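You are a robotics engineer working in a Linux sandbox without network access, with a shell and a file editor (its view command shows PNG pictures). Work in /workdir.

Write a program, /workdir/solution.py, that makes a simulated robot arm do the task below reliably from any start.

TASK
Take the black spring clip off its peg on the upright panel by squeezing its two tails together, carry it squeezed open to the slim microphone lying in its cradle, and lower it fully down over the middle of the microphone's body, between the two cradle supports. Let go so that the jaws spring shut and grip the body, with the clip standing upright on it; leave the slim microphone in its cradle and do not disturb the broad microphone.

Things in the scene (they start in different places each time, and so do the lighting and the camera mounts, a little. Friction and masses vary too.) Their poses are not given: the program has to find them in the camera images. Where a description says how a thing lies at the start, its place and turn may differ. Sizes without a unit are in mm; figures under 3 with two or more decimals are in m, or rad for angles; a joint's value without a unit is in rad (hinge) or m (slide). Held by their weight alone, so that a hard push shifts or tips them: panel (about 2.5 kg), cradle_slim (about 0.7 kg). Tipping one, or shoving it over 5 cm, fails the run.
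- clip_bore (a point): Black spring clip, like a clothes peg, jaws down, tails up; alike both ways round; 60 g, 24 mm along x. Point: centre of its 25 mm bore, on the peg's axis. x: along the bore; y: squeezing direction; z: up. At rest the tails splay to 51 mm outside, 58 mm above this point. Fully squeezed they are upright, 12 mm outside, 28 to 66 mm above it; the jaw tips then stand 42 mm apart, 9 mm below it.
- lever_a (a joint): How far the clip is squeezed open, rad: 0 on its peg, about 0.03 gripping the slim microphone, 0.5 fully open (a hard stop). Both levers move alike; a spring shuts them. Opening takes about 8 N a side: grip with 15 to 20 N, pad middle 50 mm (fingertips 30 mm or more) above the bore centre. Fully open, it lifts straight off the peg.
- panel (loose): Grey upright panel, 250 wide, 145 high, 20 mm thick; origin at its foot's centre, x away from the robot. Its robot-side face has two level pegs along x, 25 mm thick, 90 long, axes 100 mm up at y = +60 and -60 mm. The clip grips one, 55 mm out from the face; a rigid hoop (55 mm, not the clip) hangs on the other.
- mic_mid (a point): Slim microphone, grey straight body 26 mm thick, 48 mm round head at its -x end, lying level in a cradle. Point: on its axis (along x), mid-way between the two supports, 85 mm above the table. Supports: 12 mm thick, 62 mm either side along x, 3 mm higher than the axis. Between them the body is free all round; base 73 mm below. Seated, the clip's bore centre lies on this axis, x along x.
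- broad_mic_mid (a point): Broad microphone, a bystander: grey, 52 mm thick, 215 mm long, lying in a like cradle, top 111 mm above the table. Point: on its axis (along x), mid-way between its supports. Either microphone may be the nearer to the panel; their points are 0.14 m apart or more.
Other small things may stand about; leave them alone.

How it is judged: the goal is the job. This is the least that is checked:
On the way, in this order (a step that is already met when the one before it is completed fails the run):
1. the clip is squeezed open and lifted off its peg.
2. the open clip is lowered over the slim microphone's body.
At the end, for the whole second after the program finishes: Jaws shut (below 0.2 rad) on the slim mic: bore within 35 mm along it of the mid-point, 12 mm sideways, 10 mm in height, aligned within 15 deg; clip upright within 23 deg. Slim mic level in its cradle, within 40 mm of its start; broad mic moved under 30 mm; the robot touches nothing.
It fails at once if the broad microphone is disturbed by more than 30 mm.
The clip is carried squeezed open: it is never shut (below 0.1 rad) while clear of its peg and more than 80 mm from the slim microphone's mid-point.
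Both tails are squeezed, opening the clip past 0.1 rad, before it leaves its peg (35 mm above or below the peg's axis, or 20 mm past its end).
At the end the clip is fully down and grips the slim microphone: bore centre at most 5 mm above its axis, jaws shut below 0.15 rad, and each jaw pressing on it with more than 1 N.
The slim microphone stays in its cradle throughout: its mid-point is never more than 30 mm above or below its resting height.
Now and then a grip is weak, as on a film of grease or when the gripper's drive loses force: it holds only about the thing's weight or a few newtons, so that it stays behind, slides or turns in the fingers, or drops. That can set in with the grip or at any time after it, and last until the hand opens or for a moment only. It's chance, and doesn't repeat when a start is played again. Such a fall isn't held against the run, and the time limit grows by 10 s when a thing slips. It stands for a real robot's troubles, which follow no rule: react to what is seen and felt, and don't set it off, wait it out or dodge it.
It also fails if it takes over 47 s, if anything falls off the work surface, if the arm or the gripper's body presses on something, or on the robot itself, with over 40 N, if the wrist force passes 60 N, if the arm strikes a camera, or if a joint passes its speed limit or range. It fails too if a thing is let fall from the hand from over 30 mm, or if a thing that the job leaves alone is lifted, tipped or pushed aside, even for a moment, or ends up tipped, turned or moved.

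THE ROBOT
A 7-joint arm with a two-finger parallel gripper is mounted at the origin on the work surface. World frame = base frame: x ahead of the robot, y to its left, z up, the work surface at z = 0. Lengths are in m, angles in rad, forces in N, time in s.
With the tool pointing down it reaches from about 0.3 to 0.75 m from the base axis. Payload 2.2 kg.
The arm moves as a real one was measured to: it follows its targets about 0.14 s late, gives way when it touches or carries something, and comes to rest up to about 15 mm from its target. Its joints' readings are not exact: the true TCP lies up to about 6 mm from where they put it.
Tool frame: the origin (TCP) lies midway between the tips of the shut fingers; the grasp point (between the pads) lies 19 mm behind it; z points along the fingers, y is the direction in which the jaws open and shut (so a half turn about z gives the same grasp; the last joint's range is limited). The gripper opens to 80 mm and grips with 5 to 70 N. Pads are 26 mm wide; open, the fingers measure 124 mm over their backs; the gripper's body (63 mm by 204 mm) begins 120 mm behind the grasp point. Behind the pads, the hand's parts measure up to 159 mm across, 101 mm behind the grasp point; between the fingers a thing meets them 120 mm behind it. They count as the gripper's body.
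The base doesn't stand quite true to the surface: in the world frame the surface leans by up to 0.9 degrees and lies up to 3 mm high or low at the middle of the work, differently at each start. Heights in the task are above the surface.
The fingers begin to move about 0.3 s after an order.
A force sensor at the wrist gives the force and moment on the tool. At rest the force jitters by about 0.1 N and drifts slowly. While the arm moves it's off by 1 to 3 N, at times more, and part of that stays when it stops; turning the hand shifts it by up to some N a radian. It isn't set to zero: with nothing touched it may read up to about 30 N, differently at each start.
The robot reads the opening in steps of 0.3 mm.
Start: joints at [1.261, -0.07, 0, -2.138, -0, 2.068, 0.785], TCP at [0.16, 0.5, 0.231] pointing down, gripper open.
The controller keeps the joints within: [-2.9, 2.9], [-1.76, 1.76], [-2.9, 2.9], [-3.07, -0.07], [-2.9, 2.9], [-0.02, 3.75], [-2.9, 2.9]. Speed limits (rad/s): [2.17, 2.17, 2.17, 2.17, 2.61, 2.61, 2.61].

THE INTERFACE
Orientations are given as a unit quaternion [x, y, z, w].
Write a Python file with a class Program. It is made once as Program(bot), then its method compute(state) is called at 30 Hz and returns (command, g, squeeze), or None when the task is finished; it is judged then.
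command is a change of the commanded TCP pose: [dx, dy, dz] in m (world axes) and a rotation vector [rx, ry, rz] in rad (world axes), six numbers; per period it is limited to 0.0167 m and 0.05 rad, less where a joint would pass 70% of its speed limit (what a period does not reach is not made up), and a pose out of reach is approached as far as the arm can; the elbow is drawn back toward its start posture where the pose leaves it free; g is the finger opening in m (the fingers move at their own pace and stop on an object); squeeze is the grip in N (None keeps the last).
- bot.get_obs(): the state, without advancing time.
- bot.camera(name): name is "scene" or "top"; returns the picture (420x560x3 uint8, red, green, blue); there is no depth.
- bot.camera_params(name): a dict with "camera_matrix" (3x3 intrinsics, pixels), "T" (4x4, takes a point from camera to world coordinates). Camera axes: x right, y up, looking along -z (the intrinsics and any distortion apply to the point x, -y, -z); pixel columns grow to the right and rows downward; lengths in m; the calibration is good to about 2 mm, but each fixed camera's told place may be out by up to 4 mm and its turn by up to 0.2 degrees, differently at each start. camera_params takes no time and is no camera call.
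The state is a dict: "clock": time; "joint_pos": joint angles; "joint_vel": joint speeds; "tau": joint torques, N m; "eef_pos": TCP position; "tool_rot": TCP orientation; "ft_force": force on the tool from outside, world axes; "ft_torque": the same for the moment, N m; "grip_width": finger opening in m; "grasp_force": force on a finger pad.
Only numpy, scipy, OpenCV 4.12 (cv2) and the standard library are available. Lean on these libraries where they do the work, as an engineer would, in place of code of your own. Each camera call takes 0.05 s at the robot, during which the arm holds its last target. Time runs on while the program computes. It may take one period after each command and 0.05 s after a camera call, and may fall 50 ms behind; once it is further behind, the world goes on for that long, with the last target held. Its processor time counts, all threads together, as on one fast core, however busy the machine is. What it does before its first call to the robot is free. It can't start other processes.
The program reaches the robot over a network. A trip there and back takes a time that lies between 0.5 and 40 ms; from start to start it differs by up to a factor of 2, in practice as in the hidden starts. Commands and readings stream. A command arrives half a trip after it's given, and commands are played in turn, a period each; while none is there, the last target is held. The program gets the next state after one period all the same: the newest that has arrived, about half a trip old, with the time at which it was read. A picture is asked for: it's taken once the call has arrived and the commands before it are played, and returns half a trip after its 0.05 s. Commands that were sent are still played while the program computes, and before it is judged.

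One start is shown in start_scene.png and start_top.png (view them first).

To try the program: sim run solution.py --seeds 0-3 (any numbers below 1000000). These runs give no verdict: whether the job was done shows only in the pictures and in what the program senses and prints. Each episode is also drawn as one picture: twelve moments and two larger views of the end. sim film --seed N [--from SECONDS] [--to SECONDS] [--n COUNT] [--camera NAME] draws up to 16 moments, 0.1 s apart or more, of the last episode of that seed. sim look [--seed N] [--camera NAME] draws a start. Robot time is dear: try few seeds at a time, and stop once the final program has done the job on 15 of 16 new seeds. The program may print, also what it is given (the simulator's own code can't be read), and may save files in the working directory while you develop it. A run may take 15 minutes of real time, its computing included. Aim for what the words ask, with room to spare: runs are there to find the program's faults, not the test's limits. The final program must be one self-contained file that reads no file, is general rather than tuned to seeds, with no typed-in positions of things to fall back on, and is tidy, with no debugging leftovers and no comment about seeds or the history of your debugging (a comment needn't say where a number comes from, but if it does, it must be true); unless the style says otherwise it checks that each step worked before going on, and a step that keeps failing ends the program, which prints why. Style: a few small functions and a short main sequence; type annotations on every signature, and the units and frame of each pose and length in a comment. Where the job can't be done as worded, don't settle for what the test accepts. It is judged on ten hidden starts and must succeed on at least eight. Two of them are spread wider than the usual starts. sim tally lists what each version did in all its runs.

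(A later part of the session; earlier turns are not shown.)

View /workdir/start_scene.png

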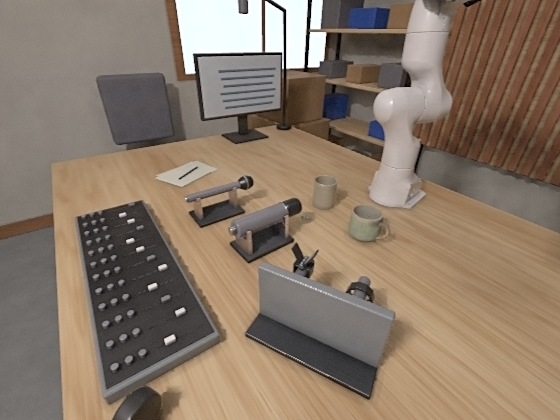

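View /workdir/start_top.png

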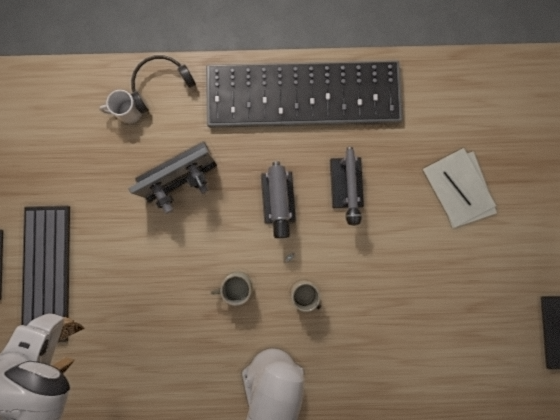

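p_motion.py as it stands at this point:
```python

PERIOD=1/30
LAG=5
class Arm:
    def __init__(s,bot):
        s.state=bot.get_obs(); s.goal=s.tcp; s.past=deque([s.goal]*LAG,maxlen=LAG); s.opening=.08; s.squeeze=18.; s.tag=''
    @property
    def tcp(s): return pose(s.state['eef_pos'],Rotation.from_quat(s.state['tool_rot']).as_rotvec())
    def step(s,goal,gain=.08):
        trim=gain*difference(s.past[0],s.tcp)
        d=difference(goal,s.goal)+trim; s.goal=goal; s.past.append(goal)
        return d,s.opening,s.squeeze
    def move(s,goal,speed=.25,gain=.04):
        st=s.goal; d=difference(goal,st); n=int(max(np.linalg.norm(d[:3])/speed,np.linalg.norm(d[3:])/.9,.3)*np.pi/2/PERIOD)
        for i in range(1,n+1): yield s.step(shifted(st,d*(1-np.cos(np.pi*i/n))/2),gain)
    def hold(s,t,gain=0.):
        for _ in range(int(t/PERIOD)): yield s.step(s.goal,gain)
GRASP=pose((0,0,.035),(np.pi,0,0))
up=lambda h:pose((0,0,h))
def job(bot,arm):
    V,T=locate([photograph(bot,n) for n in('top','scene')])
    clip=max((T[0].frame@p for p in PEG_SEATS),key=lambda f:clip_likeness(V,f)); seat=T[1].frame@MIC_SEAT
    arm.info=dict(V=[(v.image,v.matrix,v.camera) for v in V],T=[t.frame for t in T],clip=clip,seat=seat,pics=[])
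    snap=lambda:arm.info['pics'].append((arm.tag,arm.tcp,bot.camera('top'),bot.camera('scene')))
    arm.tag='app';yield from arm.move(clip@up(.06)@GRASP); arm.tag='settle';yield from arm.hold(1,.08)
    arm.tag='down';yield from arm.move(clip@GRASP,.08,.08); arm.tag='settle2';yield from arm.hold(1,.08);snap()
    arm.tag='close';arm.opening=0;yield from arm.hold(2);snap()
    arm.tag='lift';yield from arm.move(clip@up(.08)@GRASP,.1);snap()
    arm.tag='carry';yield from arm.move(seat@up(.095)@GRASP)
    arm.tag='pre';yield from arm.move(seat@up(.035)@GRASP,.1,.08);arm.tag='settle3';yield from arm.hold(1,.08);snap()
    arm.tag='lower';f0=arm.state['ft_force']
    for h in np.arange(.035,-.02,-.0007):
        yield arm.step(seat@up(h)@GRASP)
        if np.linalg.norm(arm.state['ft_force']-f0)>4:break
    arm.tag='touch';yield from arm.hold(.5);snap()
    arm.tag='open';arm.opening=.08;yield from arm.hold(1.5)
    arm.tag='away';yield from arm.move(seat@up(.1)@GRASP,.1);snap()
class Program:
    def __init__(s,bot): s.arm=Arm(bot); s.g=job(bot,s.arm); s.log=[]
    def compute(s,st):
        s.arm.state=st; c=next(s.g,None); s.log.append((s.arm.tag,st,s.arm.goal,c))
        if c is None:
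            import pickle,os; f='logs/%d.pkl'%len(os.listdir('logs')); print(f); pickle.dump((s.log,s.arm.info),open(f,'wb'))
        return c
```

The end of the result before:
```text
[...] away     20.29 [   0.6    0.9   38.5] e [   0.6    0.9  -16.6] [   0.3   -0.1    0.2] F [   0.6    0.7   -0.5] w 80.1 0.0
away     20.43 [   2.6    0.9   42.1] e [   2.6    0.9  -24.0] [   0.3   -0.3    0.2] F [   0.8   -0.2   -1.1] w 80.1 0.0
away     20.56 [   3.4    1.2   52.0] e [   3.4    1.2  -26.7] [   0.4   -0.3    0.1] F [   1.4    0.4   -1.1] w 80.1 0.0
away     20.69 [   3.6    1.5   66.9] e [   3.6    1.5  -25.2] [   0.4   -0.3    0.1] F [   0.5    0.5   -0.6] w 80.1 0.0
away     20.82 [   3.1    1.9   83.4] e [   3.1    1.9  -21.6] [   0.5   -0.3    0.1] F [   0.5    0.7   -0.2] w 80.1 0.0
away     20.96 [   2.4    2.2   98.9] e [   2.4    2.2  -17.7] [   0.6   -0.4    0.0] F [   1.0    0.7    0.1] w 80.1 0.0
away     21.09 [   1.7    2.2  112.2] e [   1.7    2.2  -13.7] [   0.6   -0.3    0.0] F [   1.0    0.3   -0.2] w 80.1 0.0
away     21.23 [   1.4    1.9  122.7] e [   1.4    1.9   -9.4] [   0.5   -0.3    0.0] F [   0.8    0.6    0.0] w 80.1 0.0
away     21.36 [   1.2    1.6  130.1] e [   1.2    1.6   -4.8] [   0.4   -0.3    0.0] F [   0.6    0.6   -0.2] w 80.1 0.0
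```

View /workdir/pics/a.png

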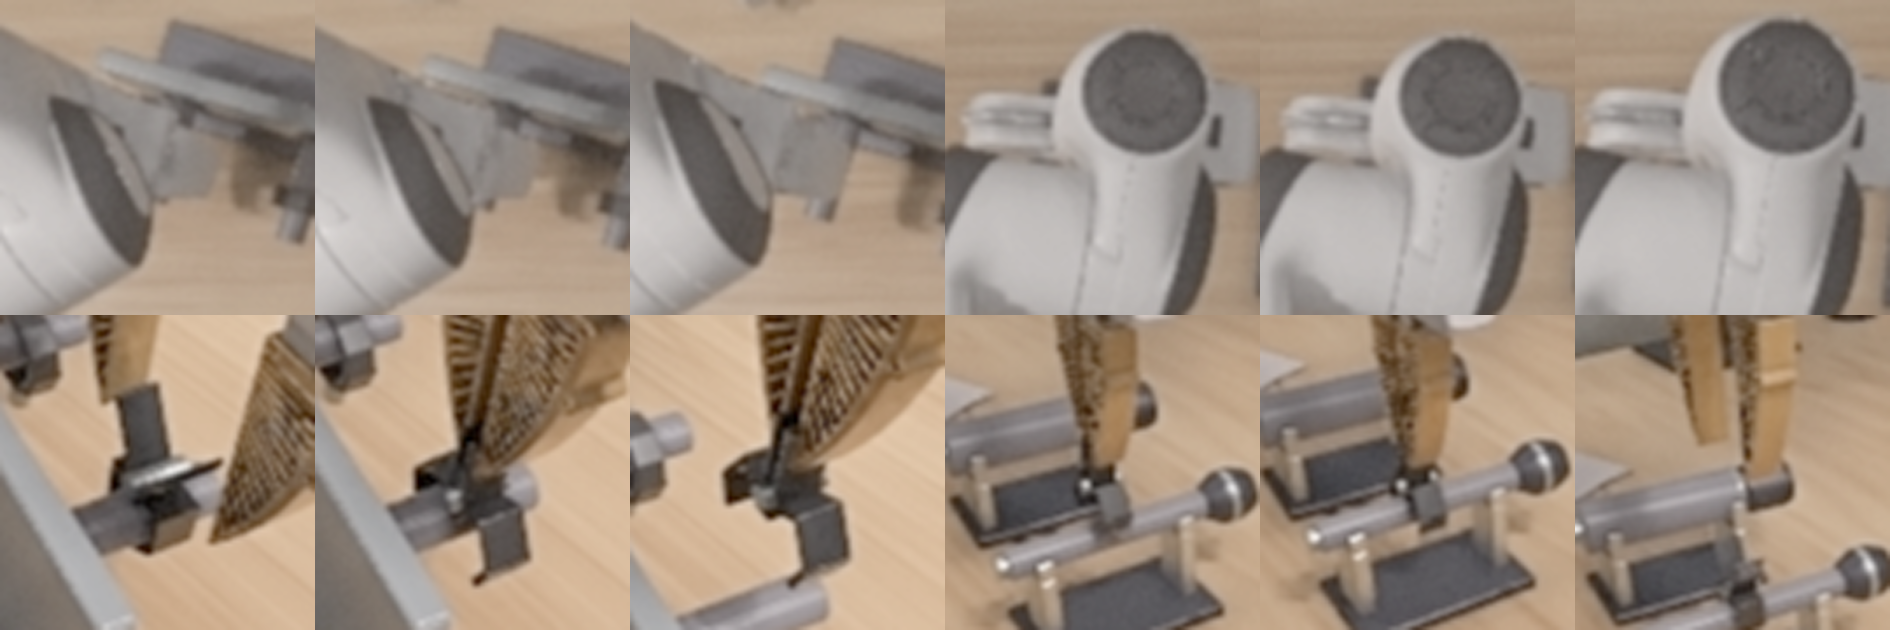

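```bash
cd /workdir; cat > p_motion.py <<'E'


# --------------------------------------------------------------------- arm

PERIOD = 1 / 30  # s
LAG = 5  # periods by which the arm trails its targets
TURN_RATE = 1.0  # rad/s at most
OPEN = 0.080  # m, finger opening
SQUEEZE = 20.0  # N


class Arm:
    """Turns wanted TCP poses (world) into commands, trimming the arm's standing error."""

    def __init__(self, state: dict[str, Any]) -> None:
        self.forces: deque[Array] = deque(maxlen=4)
        self.update(state)
        self.goal = self.tcp
        self.recent = deque([self.tcp] * LAG, maxlen=LAG)
        self.opening, self.squeeze = OPEN, SQUEEZE

    def update(self, state: dict[str, Any]) -> None:
        """Take in a reading: TCP pose (world), finger opening (m), wrist force (N, world)."""
        self.tcp = pose(state["eef_pos"], Rotation.from_quat(state["tool_rot"]).as_rotvec())
        self.width, self.pad_force = state["grip_width"], state["grasp_force"]
        self.forces.append(state["ft_force"])
        self.force = np.mean(self.forces, axis=0)

    def step(self, goal: Pose, gain: float | Array = 0.0) -> Command:
        """One period toward `goal`; `gain` is the share of the error made up, per axis."""
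        change = difference(goal, self.goal) + gain * difference(self.recent[0], self.tcp)
        self.goal = goal
        self.recent.append(goal)
        return change, self.opening, self.squeeze

    def move(self, goal: Pose, speed: float = 0.3, gain: float | Array = 0.05) -> Steps:
        """Go straight to `goal` at up to `speed` (m/s), starting and stopping gently."""
        start, path = self.goal, difference(goal, self.goal)
        seconds = max(np.linalg.norm(path[:3]) / speed, np.linalg.norm(path[3:]) / TURN_RATE, 0.25)
        for phase in np.linspace(0, np.pi, int(seconds * np.pi / 2 / PERIOD) + 2)[1:]:
            yield self.step(shifted(start, path * (1 - np.cos(phase)) / 2), gain)

    def hold(self, seconds: float, gain: float | Array = 0.0,
             until: Callable[[], bool] = lambda: False) -> Steps:
        """Keep the goal for at most `seconds`; returns whether `until` came true."""
        for _ in range(round(seconds / PERIOD)):
            if until():
                return True
            yield self.step(self.goal, gain)
        return until()

    def settle(self, tolerance: float) -> Steps:
        """Wait for the TCP to come within `tolerance` (m) of the goal."""
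        yield from self.hold(0.25, 0.06)
        yield from self.hold(1.5, 0.08, lambda: distance(self.tcp, self.goal) < tolerance)
        if distance(self.tcp, self.goal) > tolerance + 0.008:
            raise Failure("the arm does not reach its target")


# --------------------------------------------------------------------- job
SIDEWAYS=np.array([1,1,0,1,1,1])*.06
GRASP=pose((0,0,.033),(np.pi,0,0))
up=lambda h:pose((0,0,h))
def job(bot,arm):
    V,T=locate([photograph(bot,n) for n in('top','scene')])
    clip=max((T[0].frame@p for p in PEG_SEATS),key=lambda f:clip_likeness(V,f)); seat=T[1].frame@MIC_SEAT
    INFO.update(V=[(v.image,v.matrix,v.camera) for v in V],T=[t.frame for t in T],clip=clip,seat=seat)
    home=arm.goal
    yield from arm.move(clip@up(.055)@GRASP); yield from arm.settle(.006)
    yield from arm.move(clip@GRASP,.08,.08)
    for i in range(3):
        yield from arm.settle(.002)
        f0=arm.force
        arm.opening=0;yield from arm.hold(.4)
        yield from arm.move(clip@up(.005)@GRASP,gain=SIDEWAYS)
        ok=yield from arm.hold(1.2,SIDEWAYS,lambda:arm.width<.013 and arm.pad_force>12)
        if ok:break
        print('WEAK',arm.width,arm.pad_force)
        arm.opening=OPEN; yield from arm.hold(1);yield from arm.move(clip@GRASP)
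    yield from arm.hold(.15,SIDEWAYS)
    held=np.linalg.inv(clip)@arm.tcp; print('held',held[:3,3]*1e3,(arm.force-f0)@clip[:3,:3],arm.width)
    yield from arm.move(clip@up(.075)@GRASP,.15);yield from arm.hold(.1);photograph(bot,'scene',1)
    yield from arm.move(seat@up(.09)@GRASP)
    yield from arm.move(seat@up(.05)@GRASP,.1,SIDEWAYS)
    yield from arm.hold(.2,SIDEWAYS);photograph(bot,'scene',1)
    f0=arm.force
    for h in np.arange(.05,-.02,-.001):
        yield arm.step(seat@up(h)@GRASP,SIDEWAYS)
        if (arm.force-f0)[2]>3:break
    yield from arm.hold(.3);print('touch',(np.linalg.inv(seat)@arm.tcp)[:3,3]*1e3,(arm.force-f0)@seat[:3,:3],arm.width,arm.pad_force)
    arm.opening=.08;yield from arm.hold(1.5,until=lambda:arm.width>.07)
    yield from arm.move(seat@up(.12)@GRASP,.15)
    yield from arm.move(pose(rotvec=(0,0,.7))@arm.goal);yield from arm.hold(.3)
    [photograph(bot,n) for n in('top','scene')]


class Program:
    """Plays the job's commands, one each period."""

    def __init__(self, bot: Any) -> None:
        self.arm = Arm(bot.get_obs())
        self.commands = job(bot, self.arm)

    def compute(self, state: dict[str, Any]) -> Command | None:
        """The next command, or None when the job is done or has failed."""
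        self.arm.update(state)
        try:
            return next(self.commands, None)
        except Failure as reason:
            print(f"Stopped: {reason}.")
            return None
E
cat > p_log.py <<'E'

np.set_printoptions(precision=3,suppress=True,linewidth=200)
INFO=dict(pics=[]); _P=Program; _ph=photograph
def photograph(bot,name,count=2):
    v=_ph(bot,name,count); INFO['pics'].append((name,Program.me.arm.tcp,v.image,Program.me.t)); return v
class Program(_P):
    def compute(s,st):
        Program.me=s; s.t=st['clock']; s.log=getattr(s,'log',[])
        try: c=super().compute(st)
        except Exception:
            import traceback; print(traceback.format_exc()); c=None
        g=s.commands; n=[]
        while g is not None and g.gi_frame is not None: n.append(g.gi_code.co_name); g=g.gi_yieldfrom or g.gi_frame.f_locals.get('steps')
        s.log.append(('/'.join(n[1:]),st,s.arm.goal,c))
        if c is None:
            import pickle,os; f='logs/%d.pkl'%len(os.listdir('logs')); print(f); pickle.dump((s.log,INFO),open(f,'wb'))
        return c
E
python3 - <<'E'
s=open('l.py').read(); s=s[:s.index('o=[]')].replace('%-8s','%-22s'); open('l.py','w').write(s)
E
cat p_vision.py p_motion.py p_log.py | grep -v '#DBG' > probe.py; time sim run probe.py --seeds 0-7
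```

```text
seed 0: ran (18.15 s, 1.02 s of it while the program computed)
  peaks (forces smoothed over 0.04 s; joint_speed as a share of its limit): {'wrist_N': 6.61, 'joint_speed': 0.2}
  printed:
    held [ 3.699  2.502 38.929] [-0.395 -0.065  3.541] 0.010224
    touch [ 1.697 -0.383 39.432] [-0.779  0.03   4.237] 0.010224 19.803032337145943
    logs/1.pkl
seed 1: ran (20.67 s, 1.07 s of it while the program computed)
  peaks (forces smoothed over 0.04 s; joint_speed as a share of its limit): {'wrist_N': 7.45, 'joint_speed': 0.24}
  printed:
    held [ 1.141  3.422 40.568] [0.663 0.172 1.763] 0.009940000000000001
    touch [-0.766 -0.621 39.991] [-1.086  0.612  7.371] 0.009940000000000001 19.895382598042488
    logs/4.pkl
seed 2: ran (18.12 s, 0.96 s of it while the program computed)
  peaks (forces smoothed over 0.04 s; joint_speed as a share of its limit): {'wrist_N': 6.08, 'joint_speed': 0.17}
  printed:
    held [ 2.187  4.707 37.674] [0.493 0.259 1.552] 0.010224
    touch [ 1.409  0.517 38.743] [-0.913  0.071  4.7  ] 0.010224 19.929428107570857
    logs/3.pkl
seed 3: ran (18.85 s, 0.88 s of it while the program computed)
  peaks (forces smoothed over 0.04 s; joint_speed as a share of its limit): {'wrist_N': 5.21, 'joint_speed': 0.2}
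  printed:
    held [ 1.562  3.176 41.953] [ 0.23  -0.128  1.662] 0.010224
    touch [ 1.225 -0.315 41.863] [-0.918 -0.002  4.038] 0.010224 19.76253144443035
    logs/2.pkl
seed 4: ran (19.78 s, 1.02 s of it while the program computed)
  peaks (forces smoothed over 0.04 s; joint_speed as a share of its limit): {'wrist_N': 4.33, 'joint_speed': 0.42}
  printed:
    held [ 2.421  1.18  41.538] [0.756 0.221 0.919] 0.010224
    touch [ 1.466 -0.465 42.261] [-0.615  0.281  4.389] 0.010224 19.80765687301755
    logs/5.pkl
seed 5: ran (19.97 s, 1.07 s of it while the program computed)
  peaks (forces smoothed over 0.04 s; joint_speed as a share of its limit): {'wrist_N': 4.79, 'joint_speed': 0.28}
  printed:
    held [ 2.097  1.531 41.579] [0.144 0.036 1.28 ] 0.010224
    touch [ 1.223  0.439 40.61 ] [-1.346 -0.122  4.847] 0.010224 19.87961634993553
    logs/7.pkl
seed 6: ran (17.66 s, 1.02 s of it while the program computed)
  peaks (forces smoothed over 0.04 s; joint_speed as a share of its limit): {'wrist_N': 6.87, 'joint_speed': 0.21}
  printed:
    held [ 3.389  4.682 38.468] [0.373 0.388 2.414] 0.010224
    touch [ 1.523 -1.016 39.081] [-0.909  0.262  4.287] 0.010224 19.868306117132306
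    logs/6.pkl
seed 7: ran (21.54 s, 1.25 s of it while the program computed)
  peaks (forces smoothed over 0.04 s; joint_speed as a share of its limit): {'wrist_N': 7.27, 'joint_speed': 0.28}
  printed:
    held [ 1.508  1.724 41.721] [0.209 0.132 1.133] 0.009940000000000001
    touch [-2.063 -0.359 40.767] [-0.693 -0.307  6.068] 0.009940000000000001 19.98543228255585
    logs/8.pkl
seed 0 drawn, picture: /workdir/pics/film_29_0.png
seed 1 drawn, picture: /workdir/pics/film_29_1.png
seed 2 drawn, picture: /workdir/pics/film_29_2.png
seed 3 drawn, picture: /workdir/pics/film_29_3.png
seed 4 drawn, picture: /workdir/pics/film_29_4.png
seed 5 drawn, picture: /workdir/pics/film_29_5.png
seed 6 drawn, picture: /workdir/pics/film_29_6.png
seed 7 drawn, picture: /workdir/pics/film_29_7.png
8 run

real	1m14.590s
user	0m0.044s
sys	0m0.013s
```

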